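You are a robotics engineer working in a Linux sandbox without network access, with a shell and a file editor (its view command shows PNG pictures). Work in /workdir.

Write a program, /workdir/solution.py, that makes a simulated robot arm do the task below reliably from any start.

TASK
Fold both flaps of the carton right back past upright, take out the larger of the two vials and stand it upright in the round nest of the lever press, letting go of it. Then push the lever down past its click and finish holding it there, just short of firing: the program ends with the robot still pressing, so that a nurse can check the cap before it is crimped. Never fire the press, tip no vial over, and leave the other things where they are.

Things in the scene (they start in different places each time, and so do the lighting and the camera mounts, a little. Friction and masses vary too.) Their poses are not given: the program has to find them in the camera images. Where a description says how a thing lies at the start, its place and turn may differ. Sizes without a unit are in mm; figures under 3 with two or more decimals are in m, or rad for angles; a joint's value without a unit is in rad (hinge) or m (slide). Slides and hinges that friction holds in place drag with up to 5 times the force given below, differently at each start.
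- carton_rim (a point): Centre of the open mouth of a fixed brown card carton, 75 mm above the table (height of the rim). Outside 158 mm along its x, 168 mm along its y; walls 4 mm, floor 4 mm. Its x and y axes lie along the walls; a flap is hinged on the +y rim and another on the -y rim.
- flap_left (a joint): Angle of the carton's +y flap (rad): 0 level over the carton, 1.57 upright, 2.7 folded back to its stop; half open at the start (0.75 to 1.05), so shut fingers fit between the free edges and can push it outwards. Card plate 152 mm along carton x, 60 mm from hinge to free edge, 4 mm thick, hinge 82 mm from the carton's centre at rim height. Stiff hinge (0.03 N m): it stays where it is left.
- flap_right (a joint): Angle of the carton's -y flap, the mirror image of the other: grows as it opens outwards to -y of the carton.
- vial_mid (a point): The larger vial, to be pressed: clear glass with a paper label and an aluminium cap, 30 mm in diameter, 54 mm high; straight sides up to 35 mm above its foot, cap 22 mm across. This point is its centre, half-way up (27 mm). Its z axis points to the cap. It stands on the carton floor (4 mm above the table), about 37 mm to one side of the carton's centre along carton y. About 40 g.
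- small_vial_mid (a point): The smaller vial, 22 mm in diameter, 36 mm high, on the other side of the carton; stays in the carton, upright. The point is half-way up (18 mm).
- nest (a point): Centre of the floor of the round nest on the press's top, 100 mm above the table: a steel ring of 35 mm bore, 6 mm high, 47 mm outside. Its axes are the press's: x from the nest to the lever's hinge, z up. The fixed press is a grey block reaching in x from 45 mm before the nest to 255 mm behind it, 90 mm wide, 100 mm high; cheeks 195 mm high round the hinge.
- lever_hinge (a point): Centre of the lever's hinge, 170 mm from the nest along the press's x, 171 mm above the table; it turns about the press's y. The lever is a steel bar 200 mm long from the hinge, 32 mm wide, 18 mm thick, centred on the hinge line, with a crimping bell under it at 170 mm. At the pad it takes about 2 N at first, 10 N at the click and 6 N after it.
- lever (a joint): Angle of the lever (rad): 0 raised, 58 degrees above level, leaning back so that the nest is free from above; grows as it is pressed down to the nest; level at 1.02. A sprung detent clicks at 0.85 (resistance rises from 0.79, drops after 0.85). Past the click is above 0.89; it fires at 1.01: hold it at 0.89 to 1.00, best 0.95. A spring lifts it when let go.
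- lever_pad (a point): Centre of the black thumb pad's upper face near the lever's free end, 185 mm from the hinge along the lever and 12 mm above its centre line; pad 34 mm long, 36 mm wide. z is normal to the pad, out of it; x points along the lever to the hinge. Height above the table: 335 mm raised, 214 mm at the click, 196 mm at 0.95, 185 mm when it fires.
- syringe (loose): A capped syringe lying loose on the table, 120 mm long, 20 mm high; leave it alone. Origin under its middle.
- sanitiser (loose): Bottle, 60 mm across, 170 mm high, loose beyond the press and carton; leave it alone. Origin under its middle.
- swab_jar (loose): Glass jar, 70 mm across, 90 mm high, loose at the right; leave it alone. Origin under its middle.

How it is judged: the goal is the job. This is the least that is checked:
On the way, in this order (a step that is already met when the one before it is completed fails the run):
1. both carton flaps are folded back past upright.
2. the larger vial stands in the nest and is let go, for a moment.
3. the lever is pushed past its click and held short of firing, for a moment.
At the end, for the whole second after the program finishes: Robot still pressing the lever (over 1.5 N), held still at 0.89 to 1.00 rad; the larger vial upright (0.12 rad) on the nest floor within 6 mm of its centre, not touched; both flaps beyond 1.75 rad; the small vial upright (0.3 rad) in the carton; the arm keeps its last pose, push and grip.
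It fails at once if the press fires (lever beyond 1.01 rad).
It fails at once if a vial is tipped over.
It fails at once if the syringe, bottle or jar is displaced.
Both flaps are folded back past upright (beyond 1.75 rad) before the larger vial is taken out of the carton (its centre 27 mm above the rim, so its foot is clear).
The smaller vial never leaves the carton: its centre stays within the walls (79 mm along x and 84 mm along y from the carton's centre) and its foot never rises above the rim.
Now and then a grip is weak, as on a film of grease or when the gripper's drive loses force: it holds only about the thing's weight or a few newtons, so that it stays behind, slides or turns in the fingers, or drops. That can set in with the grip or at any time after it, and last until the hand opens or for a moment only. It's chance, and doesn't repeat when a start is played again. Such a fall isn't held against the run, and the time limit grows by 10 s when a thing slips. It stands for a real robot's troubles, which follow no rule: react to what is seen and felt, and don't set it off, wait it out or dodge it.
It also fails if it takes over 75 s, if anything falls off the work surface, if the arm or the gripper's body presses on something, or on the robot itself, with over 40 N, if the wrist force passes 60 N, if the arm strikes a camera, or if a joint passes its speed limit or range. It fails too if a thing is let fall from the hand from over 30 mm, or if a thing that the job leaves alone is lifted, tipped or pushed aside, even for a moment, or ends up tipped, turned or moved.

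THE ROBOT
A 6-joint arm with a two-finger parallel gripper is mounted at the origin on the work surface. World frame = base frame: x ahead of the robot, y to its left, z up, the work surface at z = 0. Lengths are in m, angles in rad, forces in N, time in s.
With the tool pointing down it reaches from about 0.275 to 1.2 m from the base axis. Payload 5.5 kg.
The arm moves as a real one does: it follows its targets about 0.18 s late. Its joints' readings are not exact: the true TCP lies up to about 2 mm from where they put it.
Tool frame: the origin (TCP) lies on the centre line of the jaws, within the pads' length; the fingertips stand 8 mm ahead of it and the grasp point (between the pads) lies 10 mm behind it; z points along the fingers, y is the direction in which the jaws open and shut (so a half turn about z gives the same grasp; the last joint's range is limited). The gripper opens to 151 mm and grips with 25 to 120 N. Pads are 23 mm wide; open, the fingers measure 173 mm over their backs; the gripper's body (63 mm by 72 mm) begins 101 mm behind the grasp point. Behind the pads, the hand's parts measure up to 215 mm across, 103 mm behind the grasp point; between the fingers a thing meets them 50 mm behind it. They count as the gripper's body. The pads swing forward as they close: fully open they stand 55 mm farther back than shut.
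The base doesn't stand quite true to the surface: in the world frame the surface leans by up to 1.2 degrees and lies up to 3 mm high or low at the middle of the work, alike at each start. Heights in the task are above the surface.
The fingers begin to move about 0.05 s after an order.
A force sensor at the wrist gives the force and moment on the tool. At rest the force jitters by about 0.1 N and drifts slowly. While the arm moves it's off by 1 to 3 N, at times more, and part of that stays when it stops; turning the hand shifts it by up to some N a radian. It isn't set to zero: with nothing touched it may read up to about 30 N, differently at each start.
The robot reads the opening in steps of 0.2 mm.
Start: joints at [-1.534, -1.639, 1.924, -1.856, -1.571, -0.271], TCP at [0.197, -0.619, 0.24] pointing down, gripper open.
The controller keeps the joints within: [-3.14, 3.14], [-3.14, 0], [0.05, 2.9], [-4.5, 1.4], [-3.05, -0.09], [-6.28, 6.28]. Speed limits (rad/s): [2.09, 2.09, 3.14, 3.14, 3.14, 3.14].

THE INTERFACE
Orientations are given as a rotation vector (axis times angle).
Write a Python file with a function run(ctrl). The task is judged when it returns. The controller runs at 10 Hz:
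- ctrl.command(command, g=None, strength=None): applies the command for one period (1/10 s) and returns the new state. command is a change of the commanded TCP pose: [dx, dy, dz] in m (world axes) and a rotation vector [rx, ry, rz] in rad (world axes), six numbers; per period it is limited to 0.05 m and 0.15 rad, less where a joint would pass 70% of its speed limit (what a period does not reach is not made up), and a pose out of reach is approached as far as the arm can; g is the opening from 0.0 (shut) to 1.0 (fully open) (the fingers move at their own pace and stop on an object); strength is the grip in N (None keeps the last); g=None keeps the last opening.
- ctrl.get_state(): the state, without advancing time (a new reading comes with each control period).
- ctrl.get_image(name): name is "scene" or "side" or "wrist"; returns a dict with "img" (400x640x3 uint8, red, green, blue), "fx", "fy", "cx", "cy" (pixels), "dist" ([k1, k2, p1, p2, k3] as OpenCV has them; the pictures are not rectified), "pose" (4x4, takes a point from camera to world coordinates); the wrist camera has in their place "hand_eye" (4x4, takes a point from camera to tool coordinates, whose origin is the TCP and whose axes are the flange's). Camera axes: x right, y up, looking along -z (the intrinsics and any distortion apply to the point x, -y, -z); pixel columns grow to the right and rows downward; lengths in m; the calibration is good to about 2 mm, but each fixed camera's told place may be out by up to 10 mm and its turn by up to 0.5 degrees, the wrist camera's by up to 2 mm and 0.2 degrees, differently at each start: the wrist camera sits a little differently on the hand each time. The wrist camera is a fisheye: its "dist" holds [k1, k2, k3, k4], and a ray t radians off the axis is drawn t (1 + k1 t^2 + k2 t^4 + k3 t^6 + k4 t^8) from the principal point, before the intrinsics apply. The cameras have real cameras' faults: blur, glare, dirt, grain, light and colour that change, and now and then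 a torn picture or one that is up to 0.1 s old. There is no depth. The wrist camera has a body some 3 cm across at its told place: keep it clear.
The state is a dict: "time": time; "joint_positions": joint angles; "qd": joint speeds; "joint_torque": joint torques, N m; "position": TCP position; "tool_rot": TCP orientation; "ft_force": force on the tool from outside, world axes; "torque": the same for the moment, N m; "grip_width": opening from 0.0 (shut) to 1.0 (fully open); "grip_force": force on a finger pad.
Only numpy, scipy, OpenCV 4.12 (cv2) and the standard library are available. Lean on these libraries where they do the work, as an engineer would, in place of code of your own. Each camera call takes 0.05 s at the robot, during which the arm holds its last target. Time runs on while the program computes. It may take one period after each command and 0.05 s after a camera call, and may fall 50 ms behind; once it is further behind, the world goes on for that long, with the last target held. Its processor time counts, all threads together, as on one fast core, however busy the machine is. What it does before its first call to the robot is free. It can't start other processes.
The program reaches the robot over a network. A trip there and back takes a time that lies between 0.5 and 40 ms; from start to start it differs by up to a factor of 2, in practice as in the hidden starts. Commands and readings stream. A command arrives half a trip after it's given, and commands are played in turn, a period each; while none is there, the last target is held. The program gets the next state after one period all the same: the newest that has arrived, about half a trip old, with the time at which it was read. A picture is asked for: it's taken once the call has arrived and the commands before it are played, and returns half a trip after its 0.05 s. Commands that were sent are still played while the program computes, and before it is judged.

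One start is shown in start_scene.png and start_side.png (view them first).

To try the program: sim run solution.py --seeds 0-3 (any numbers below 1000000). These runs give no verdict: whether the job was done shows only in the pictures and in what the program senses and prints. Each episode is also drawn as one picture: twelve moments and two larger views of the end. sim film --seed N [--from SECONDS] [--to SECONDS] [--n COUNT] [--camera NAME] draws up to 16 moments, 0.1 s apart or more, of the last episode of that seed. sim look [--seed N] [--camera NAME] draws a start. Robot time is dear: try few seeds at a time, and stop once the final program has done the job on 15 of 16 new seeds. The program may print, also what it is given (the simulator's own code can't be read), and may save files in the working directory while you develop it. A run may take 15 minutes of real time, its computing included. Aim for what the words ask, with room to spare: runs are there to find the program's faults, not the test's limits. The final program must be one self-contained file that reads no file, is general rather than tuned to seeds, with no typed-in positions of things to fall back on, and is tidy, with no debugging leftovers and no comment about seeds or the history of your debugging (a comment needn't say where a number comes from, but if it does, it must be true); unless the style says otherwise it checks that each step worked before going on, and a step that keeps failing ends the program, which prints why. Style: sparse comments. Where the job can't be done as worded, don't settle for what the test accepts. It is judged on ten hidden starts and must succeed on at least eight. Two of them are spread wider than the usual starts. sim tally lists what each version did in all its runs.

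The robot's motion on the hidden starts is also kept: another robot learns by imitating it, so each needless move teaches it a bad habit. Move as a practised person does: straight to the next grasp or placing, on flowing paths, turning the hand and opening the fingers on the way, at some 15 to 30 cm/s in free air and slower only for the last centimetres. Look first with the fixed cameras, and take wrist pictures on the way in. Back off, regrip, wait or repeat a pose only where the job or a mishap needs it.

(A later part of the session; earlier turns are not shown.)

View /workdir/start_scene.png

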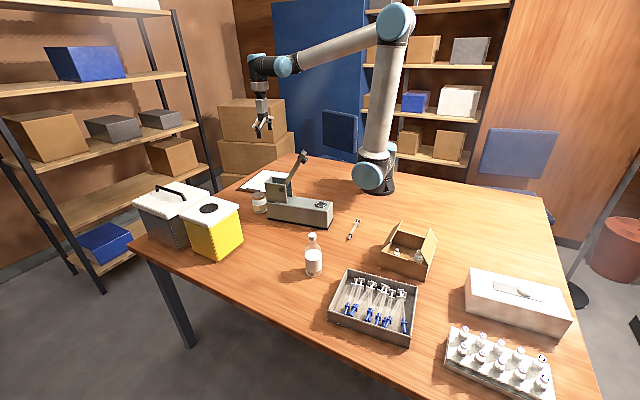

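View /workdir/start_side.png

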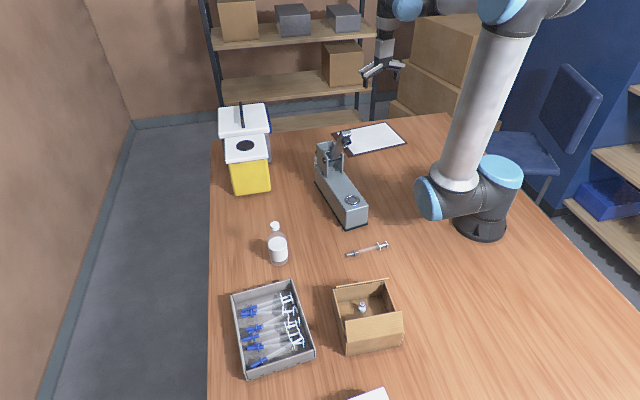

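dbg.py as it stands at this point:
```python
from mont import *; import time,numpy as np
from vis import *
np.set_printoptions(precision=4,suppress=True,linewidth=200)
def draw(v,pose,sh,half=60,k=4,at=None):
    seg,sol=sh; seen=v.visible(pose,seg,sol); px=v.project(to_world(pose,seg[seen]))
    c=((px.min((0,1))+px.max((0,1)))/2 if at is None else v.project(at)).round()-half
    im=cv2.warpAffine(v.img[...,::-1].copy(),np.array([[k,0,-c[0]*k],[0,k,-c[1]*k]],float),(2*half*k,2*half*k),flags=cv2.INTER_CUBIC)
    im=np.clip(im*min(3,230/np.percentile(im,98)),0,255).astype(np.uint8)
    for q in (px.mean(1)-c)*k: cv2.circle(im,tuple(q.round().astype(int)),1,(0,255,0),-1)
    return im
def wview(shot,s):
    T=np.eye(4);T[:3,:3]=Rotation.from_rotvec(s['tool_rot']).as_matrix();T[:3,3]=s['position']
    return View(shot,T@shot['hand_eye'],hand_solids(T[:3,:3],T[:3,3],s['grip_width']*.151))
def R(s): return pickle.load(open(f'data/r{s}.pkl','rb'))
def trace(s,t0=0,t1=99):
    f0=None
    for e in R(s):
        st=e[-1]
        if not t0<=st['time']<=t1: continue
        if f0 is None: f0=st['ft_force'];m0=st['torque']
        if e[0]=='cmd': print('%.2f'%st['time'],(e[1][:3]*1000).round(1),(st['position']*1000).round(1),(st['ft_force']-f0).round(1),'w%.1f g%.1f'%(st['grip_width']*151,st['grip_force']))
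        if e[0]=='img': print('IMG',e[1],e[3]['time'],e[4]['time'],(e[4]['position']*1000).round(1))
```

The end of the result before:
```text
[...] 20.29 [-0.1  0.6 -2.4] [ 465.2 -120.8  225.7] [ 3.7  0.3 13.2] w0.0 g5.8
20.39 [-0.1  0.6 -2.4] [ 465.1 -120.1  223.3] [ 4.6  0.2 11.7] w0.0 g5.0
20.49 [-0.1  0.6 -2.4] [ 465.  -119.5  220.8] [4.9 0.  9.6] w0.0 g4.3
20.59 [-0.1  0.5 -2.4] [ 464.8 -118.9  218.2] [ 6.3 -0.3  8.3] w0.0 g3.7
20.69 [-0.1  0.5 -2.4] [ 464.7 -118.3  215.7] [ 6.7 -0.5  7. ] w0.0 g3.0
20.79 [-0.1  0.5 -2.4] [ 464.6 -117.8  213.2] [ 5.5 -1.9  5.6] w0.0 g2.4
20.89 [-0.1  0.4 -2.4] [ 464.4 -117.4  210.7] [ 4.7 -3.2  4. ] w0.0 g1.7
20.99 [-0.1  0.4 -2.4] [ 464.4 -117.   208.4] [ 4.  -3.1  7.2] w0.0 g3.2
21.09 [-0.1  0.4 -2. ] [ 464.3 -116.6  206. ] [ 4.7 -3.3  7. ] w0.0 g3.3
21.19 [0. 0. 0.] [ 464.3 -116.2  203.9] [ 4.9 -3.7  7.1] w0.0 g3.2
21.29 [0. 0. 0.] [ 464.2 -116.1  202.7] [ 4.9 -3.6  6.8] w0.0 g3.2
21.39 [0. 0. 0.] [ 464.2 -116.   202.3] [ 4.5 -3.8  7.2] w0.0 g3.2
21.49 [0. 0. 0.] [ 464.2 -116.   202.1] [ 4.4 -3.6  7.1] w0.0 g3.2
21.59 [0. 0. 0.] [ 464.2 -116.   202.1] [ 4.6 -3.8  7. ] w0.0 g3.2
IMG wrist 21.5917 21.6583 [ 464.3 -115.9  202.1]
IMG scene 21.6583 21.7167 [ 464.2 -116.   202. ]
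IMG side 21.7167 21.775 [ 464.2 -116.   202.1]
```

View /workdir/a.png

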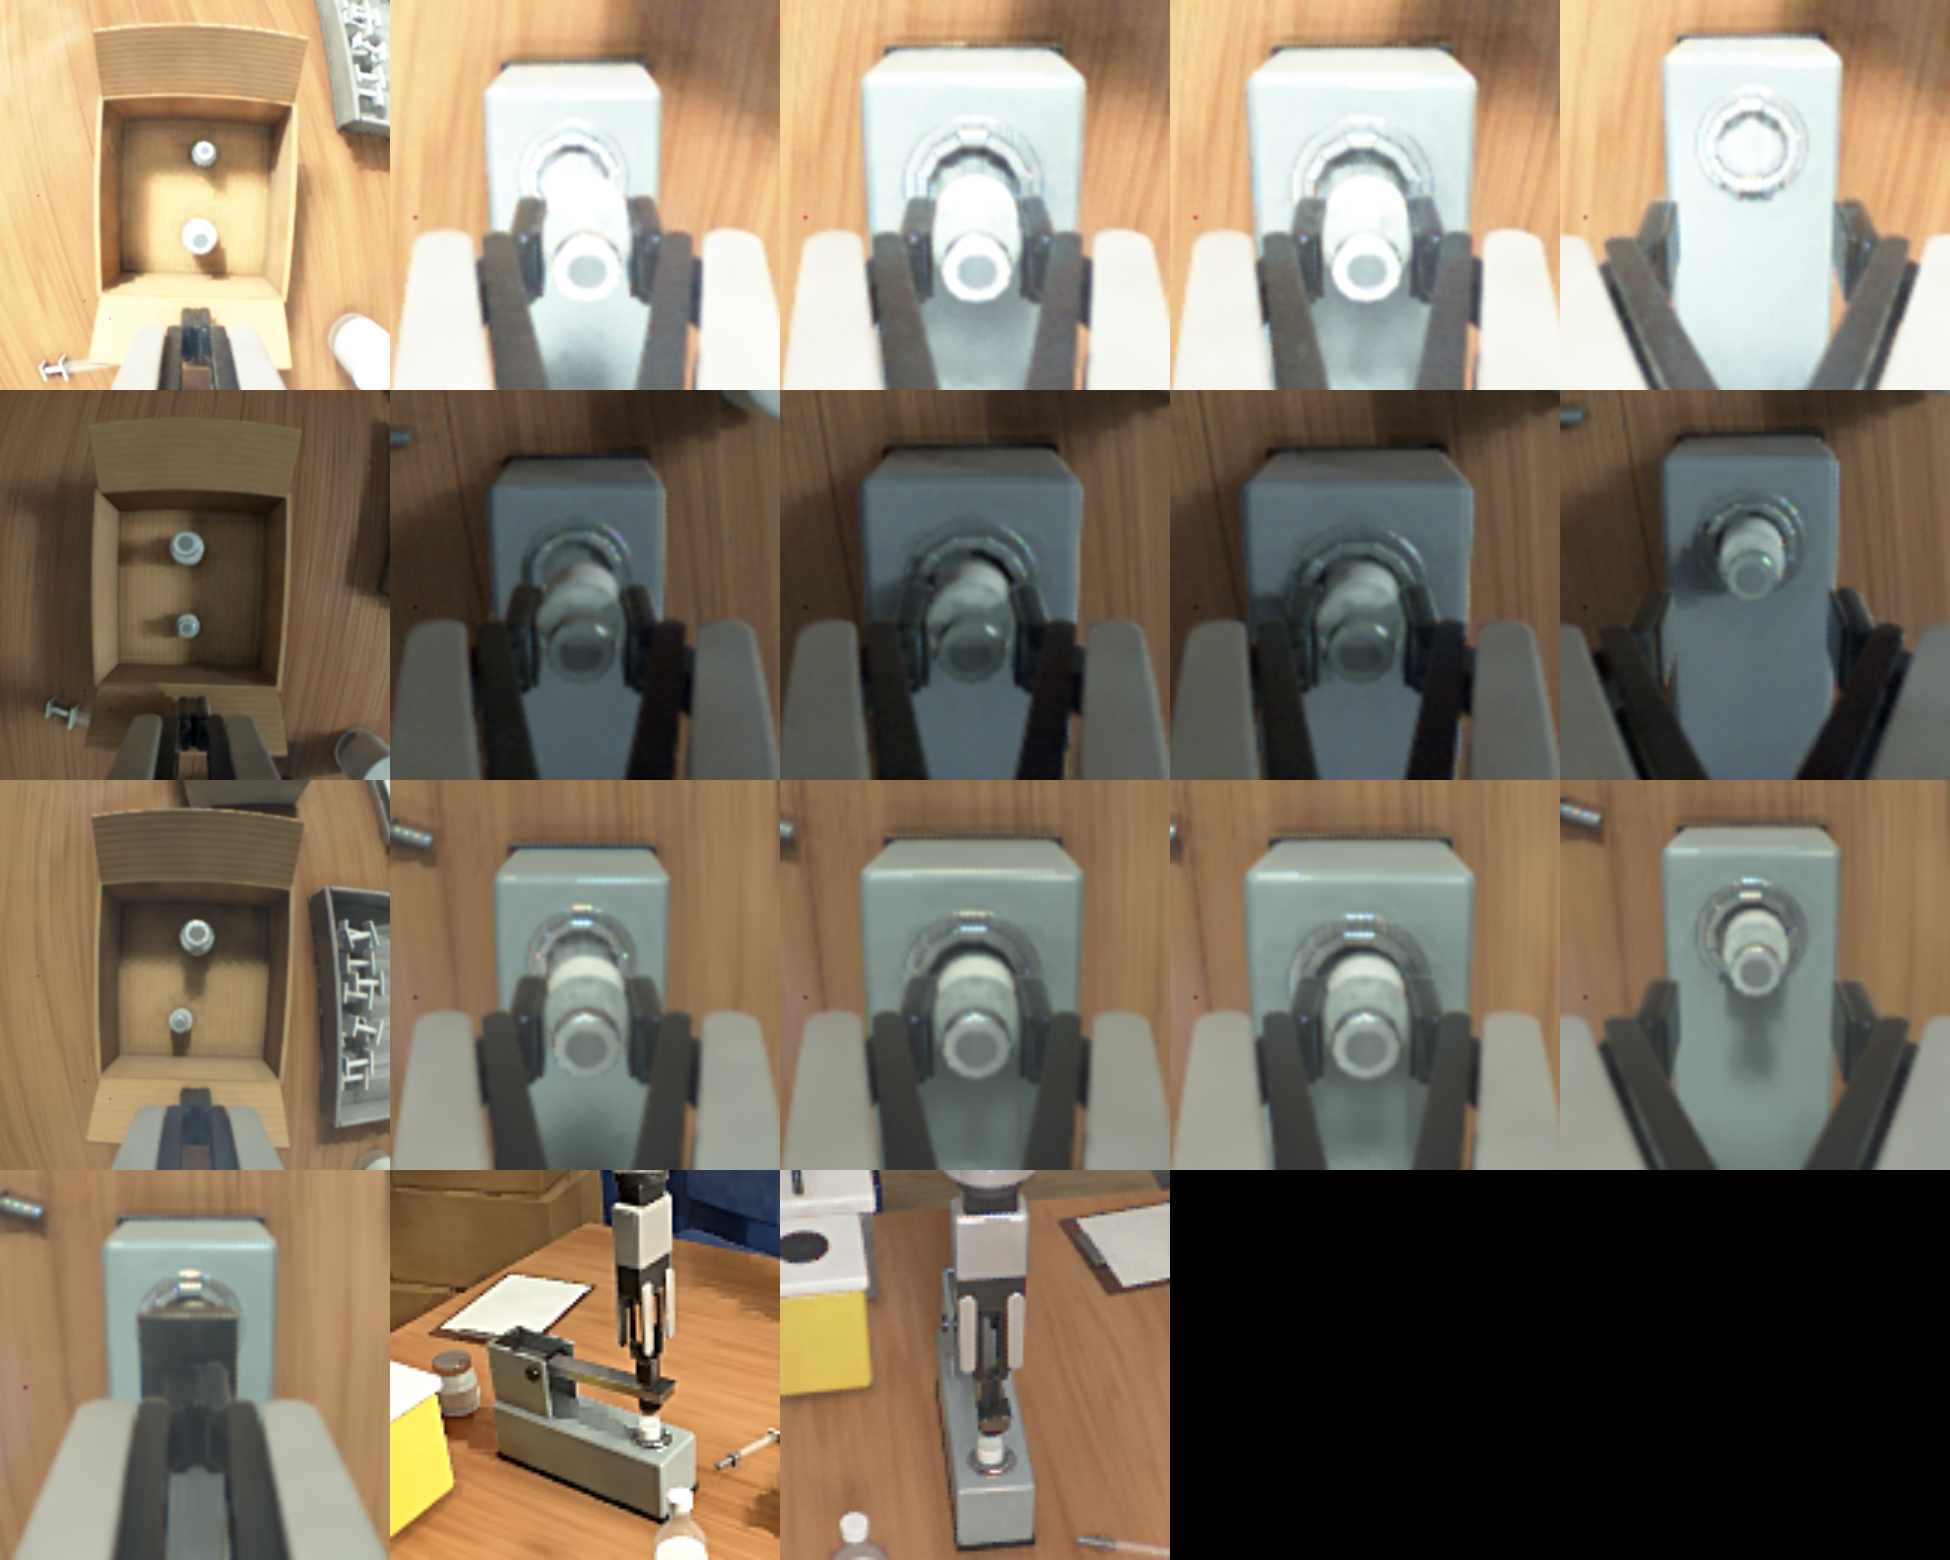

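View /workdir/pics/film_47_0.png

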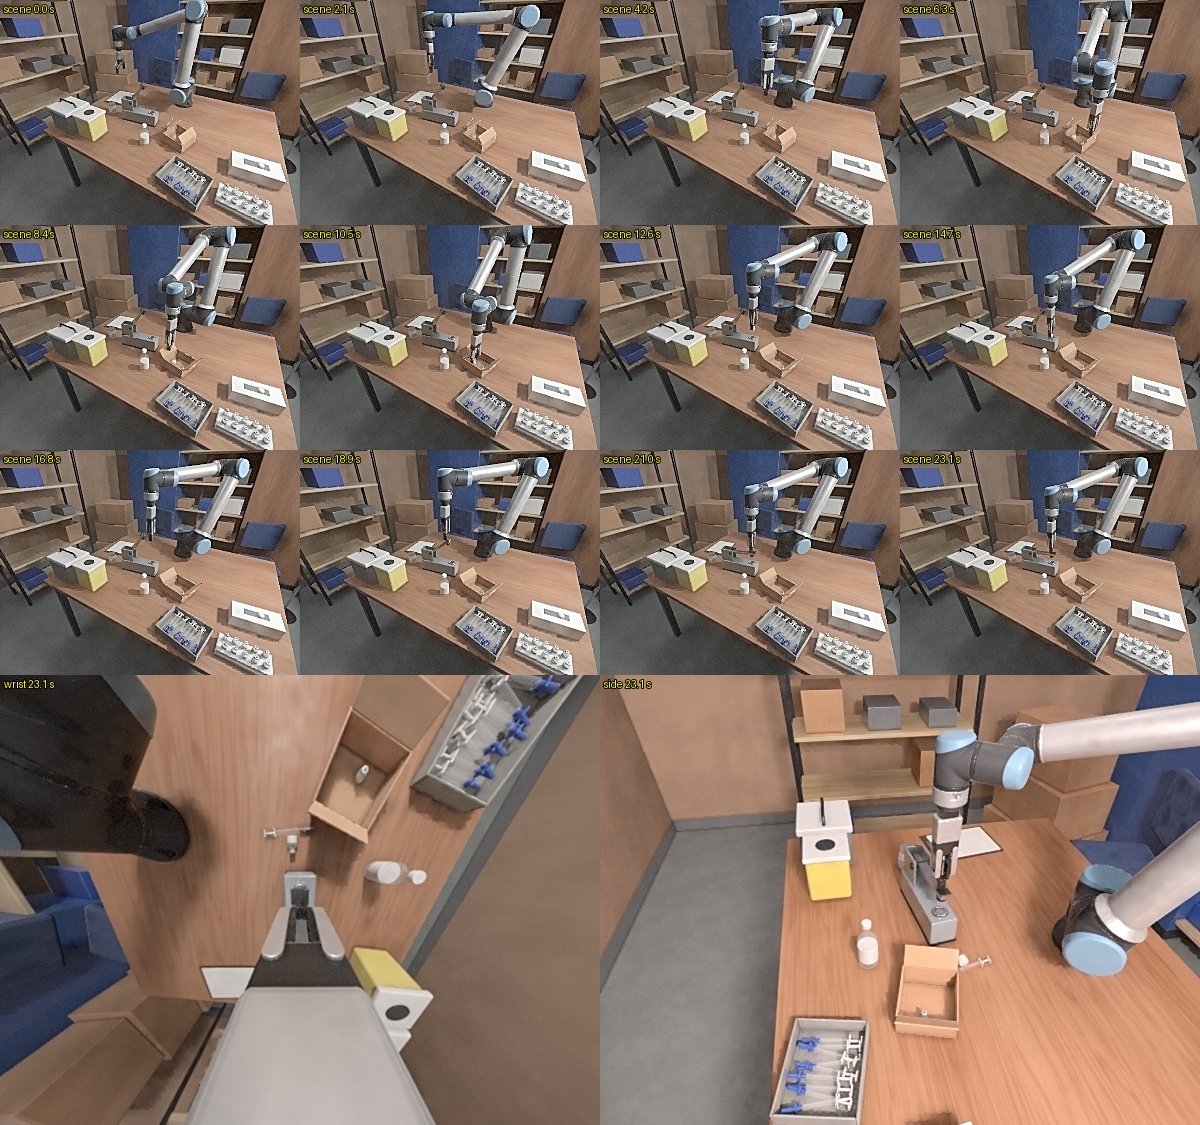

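```bash
cd /workdir; cat > t2.py <<'E'
from dbg import *
CAP=edges(circle(.011,.053),circle(.0065,.054))
ims=[]
for s in range(3):
    E=[e for e in R(s) if e[0]=='img']
    P=np.array([[0.4641,-0.1194,-0.0047,-1.4227],[0.6285,-0.0997,-0.0021,-1.6888],[0.6084,-0.0887,-0.0063,-1.612]][s])
    for k in(4,5,7):
        e=E[k];v=wview(e[2],e[4]);T=Rotation.from_rotvec(e[4]['tool_rot']).as_matrix();pos=e[4]['position']
        if k<7: v.solids=hand_solids(T,pos,.03,.025)
        p,q=fit_shape(v,nest_shape,P,[.002,.002,.005,.015],(2,1.5,1,1))
        r,q3=fit_shape(v,lambda:(edges(circle(.0175,.106),circle(.0235,.106)),[]),p,[.002,.002,.0001,.001],(1.5,1,1))
        im=draw(v,p,nest_shape(),50,6,pos)
        v.solids=[]
        g=np.array([*(pos-[0,0,.021]),P[3]]) if k<7 else P+[0,0,.1,0]
        c,q2=fit_shape(v,lambda:(CAP,[]),g,[.003,.002,.0001,.001],(2,1.5,1,1))
        c2,_=fit_shape(v,lambda:(CAP,[]),c,[.003,.002,.01,.001],(2,1.5,1,1))
        print(s,k,'nest',1e3*to_local(P,p[:3]),'ring',1e3*to_local(P,r[:3])[:2],'vial',1e3*to_local(g,c[:3]),1e3*to_local(g,c2[:3]),round(q2,2))
        im2=draw(v,c,(np.concatenate([CAP,edges(circle(.015,0),circle(.015,.035))]),[]),50,6,pos)
        im[(im2==(0,255,0)).all(2)]=(0,0,255);ims.append(im)
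cv2.imwrite('a.png',grid(ims,3))
for s in (1,2):
    t=[e for e in R(s) if e[0]=='img'];trace(s,t[5][4]['time'],t[6][4]['time']+.2);trace(s,t[8][4]['time']-2.2,t[8][4]['time']-.3)
E
python3 t2.py
```

View /workdir/a.png

```text
0 4 nest [ 0.8349 -0.0939 -1.9958] ring [ 1.2402 -0.1712] vial [1.7586 0.7028 0.0008] [ 2.6991  0.8792 -1.569 ] 0.28
0 5 nest [ 0.6908  0.338  -2.3701] ring [0.9086 0.5347] vial [2.0638 1.0034 0.0009] [ 2.8102  1.0245 -1.3594] 0.29
0 7 nest [ 0.1674 -0.0026 -2.7287] ring [ 0.3025 -0.2165] vial [-4.2225  1.1395 -0.0036] [-4.3959  1.2351 -0.7256] 0.16
1 4 nest [ 0.4153  0.027  -1.7595] ring [ 0.4905 -0.1537] vial [-1.0834 -0.8745 -0.0025] [-0.5484 -0.8927 -1.1826] 0.18
1 5 nest [ 0.5724  0.0628 -3.9823] ring [ 5.4601 -0.3936] vial [-1.1215 -0.9164 -0.0022] [-0.7616 -0.9466 -0.8541] 0.16
1 7 nest [ 1.135  -0.1769 -0.7376] ring [3.2428 1.108 ] vial [-0.6286 -0.5112 -0.0004] [-0.9623 -0.5166  0.3602] 0.26
2 4 nest [ 0.5369 -0.0408 -2.3711] ring [ 0.7568 -0.4565] vial [ 0.5797  1.009  -0.0009] [ 1.6294  0.9793 -2.1608] 0.23
2 5 nest [ 2.3819 -0.277  -0.0719] ring [ 6.4927 -0.1075] vial [ 0.5279  0.9718 -0.0019] [ 1.8389  0.9396 -2.5999] 0.25
2 7 nest [ 3.2556 -0.0733 -0.4901] ring [4.3715 1.5951] vial [2.1087 1.3269 0.0007] [ 2.9417  1.345  -2.0965] 0.22
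IMG wrist 13.9667 14.0333 [628.3 -99.6 130.6]
14.13 [ 0.  0. -1.] [628.4 -99.7 130. ] [-0.2 -0.   0.3] w28.1 g30.1
14.23 [ 0.  0. -1.] [628.5 -99.7 129.5] [ 0.  -0.1  0.6] w28.1 g30.1
14.33 [ 0.  0. -1.] [628.5 -99.7 128.6] [-0.2 -0.4  0.4] w28.1 g30.1
14.43 [ 0. -0. -1.] [628.5 -99.7 127.6] [-0.2 -0.1 -0. ] w28.1 g30.1
14.53 [-0.  0. -1.] [628.5 -99.7 126.7] [-0.3 -0.1  0.1] w28.1 g30.1
14.63 [ 0.  0. -1.] [628.4 -99.7 125.7] [ 0.1 -0.3  0.2] w28.1 g30.1
14.73 [ 0. -0. -1.] [628.4 -99.7 124.7] [-0.2  0.1  0.3] w28.1 g30.1
14.83 [ 0.  0. -1.] [628.4 -99.7 123.7] [-0.  -0.   0.4] w28.1 g30.1
14.93 [ 0.  0. -1.] [628.4 -99.7 122.7] [-0.4  0.1  0.4] w28.1 g30.1
15.03 [ 0.  0. -1.] [628.4 -99.7 121.8] [-0.1 -0.4  0.5] w28.1 g30.1
15.13 [ 0.  0. -1.] [628.8 -99.8 121.2] [-1.9  0.2 11.2] w28.1 g31.2
15.23 [ 0.3 -0.1  2.2] [ 629.3 -100.1  121.1] [-2.9  0.9 16.8] w28.1 g31.8
IMG wrist 15.2333 15.3 [ 629.3 -100.1  121.2]
15.40 [0. 0. 0.] [629.  -99.9 121.1] [-0.  -0.1  0.6] w33.0 g0.0
15.50 [0. 0. 0.] [628.8 -99.8 121.1] [ 0.  -0.4  0.7] w48.9 g0.0
20.16 [ 0.2  2.  -5.1] [ 627.7 -111.   255.1] [0. 0. 0.] w0.0 g2.7
20.26 [ 0.1  1.2 -3.4] [ 628.  -108.2  248.6] [ 0.9 -0.6 -0.9] w0.0 g2.7
20.36 [ 0.1  0.8 -2.4] [ 628.3 -106.2  243.7] [ 0.4 -1.  -0.9] w0.0 g2.8
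20.46 [ 0.1  0.8 -2.3] [ 628.4 -104.8  240.2] [ 1.2 -1.7 -1.3] w0.0 g2.8
20.56 [ 0.1  0.8 -2.3] [ 628.6 -103.9  237.4] [ 0.7 -2.1 -0.8] w0.0 g2.8
20.66 [ 0.1  0.7 -2.4] [ 628.7 -103.1  234.9] [ 0.6 -2.4 -0.7] w0.0 g2.8
20.76 [ 0.1  0.7 -2.4] [ 628.8 -102.3  232.5] [ 0.5 -2.1 -0.6] w0.0 g2.9
20.86 [ 0.1  0.7 -2.4] [ 629.  -101.6  230.3] [-1.4 -1.9  5.2] w0.0 g6.0
20.96 [ 0.1  0.6 -2.4] [ 629.1 -101.   228.2] [-2.  -1.4  4.7] w0.0 g5.7
21.06 [ 0.1  0.6 -2.4] [ 629.1 -100.3  225.7] [-1.2 -1.6  3.7] w0.0 g5.0
21.16 [ 0.1  0.6 -2.4] [629.2 -99.6 223.3] [-0.1 -1.3  1.8] w0.0 g4.3
21.26 [ 0.1  0.5 -2.4] [629.3 -99.  220.8] [ 0.2 -1.   0.6] w0.0 g3.7
21.36 [ 0.1  0.5 -2.4] [629.4 -98.4 218.3] [ 0.8 -1.2 -0.5] w0.0 g3.2
21.46 [ 0.1  0.5 -2.4] [629.3 -97.9 215.8] [ 1.1 -1.  -1.2] w0.0 g2.6
21.56 [ 0.1  0.4 -2.4] [629.4 -97.3 213.3] [ 1.8 -1.7 -2.6] w0.0 g2.0
21.66 [ 0.1  0.4 -2.4] [629.4 -97.  210.9] [ 1.1 -2.7 -0.6] w0.0 g3.1
21.76 [ 0.   0.4 -2. ] [629.5 -96.6 208.6] [ 0.7 -2.3 -0.4] w0.0 g3.2
21.86 [0. 0. 0.] [629.5 -96.2 206.4] [ 0.8 -2.5 -0.4] w0.0 g3.2
21.96 [0. 0. 0.] [629.6 -96.1 205.2] [ 0.7 -3.  -1. ] w0.0 g3.2
IMG wrist 15.1083 15.175 [608.2 -88.7 126.4]
15.28 [ 0.  0. -1.] [608.3 -88.7 125.8] [ 0.1 -0.3  0.3] w28.1 g30.1
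15.38 [ 0.  0. -1.] [608.3 -88.7 125.3] [0.3 0.  0.5] w28.1 g30.1
15.47 [ 0.  0. -1.] [608.3 -88.7 124.5] [ 0.1 -0.4  0.9] w28.1 g30.1
15.57 [ 0.  0. -1.] [608.3 -88.7 123.5] [ 0.1 -0.   0.7] w28.1 g30.1
15.68 [ 0.  0. -1.] [608.3 -88.7 122.5] [0.6 0.  0.5] w28.1 g30.1
15.78 [ 0. -0. -1.] [608.4 -88.7 121.6] [ 0.5 -0.2  0.3] w28.1 g30.1
15.88 [ 0.  0. -1.] [608.3 -88.7 120.6] [ 0.1 -0.1  0.5] w28.1 g30.1
15.97 [ 0.  0. -1.] [608.3 -88.7 119.6] [ 0.4 -0.2  0.4] w28.1 g30.1
16.07 [ 0.  0. -1.] [608.9 -89.  119.3] [-3.5  1.4 16.4] w28.1 g31.7
16.18 [ 0.5 -0.2  2.5] [609.1 -89.1 119.1] [-11.8   4.6  30.6] w28.1 g33.4
IMG wrist 16.175 16.2417 [609.1 -89.  119.3]
16.34 [0. 0. 0.] [608.9 -89.  119.2] [ 0.1 -0.5  0.7] w31.8 g0.0
16.44 [0. 0. 0.] [608.8 -88.9 119.1] [ 0.4 -0.3  0.8] w47.7 g0.0
21.11 [ 0.1  2.  -5.1] [ 608.6 -101.1  251.6] [0. 0. 0.] w0.0 g2.5
21.21 [ 0.1  1.3 -3.4] [608.7 -98.2 244.9] [ 0.  -1.1 -0.1] w0.0 g2.5
21.31 [ 0.   0.8 -2.4] [608.8 -96.2 239.9] [ 0.2 -1.  -0.5] w0.0 g2.6
21.41 [ 0.   0.8 -2.3] [608.8 -94.8 236.3] [ 0.1 -2.  -0.3] w0.0 g2.6
21.51 [ 0.   0.8 -2.3] [608.9 -93.8 233.6] [-0.1 -1.9  0.1] w0.0 g2.6
21.61 [ 0.   0.7 -2.4] [608.9 -92.9 231. ] [-0.6 -2.2  0. ] w0.0 g2.6
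21.71 [ 0.   0.7 -2.4] [609.1 -92.3 229. ] [-3.3 -2.3  7.7] w0.0 g6.0
21.81 [ 0.   0.7 -2.4] [609.1 -91.6 226.7] [-2.7 -2.8  5.2] w0.0 g5.2
21.91 [ 0.   0.6 -2.4] [609.1 -90.9 224.2] [-1.9 -3.4  4.2] w0.0 g4.5
22.01 [ 0.   0.6 -2.4] [609.1 -90.2 221.8] [-1.  -3.7  2.8] w0.0 g3.8
22.11 [ 0.   0.6 -2.4] [609.2 -89.6 219.3] [-1.  -3.3  1.8] w0.0 g3.2
22.21 [ 0.   0.5 -2.4] [609.1 -88.9 216.8] [-0.7 -1.5  1.1] w0.0 g2.7
22.31 [ 0.   0.5 -2.4] [609.1 -88.2 214.2] [-0.8 -0.3  0. ] w0.0 g2.1
22.41 [ 0.   0.5 -2.4] [609.  -87.5 211.7] [-1.2  0.4 -0.5] w0.0 g1.8
22.51 [ 0.   0.4 -2.4] [609.1 -87.1 209.4] [-2.3 -0.6  1.8] w0.0 g3.0
22.61 [ 0.   0.4 -2.4] [609.1 -86.7 207. ] [-2.2 -1.3  1.8] w0.0 g3.0
22.71 [ 0.   0.4 -2. ] [609.1 -86.3 204.6] [-2.3 -1.3  2.2] w0.0 g3.0
22.81 [0. 0. 0.] [609.1 -86.  202.4] [-1.9 -2.   1.6] w0.0 g3.0
22.91 [0. 0. 0.] [609.1 -85.8 201.2] [-2.2 -2.5  1.7] w0.0 g3.0
```

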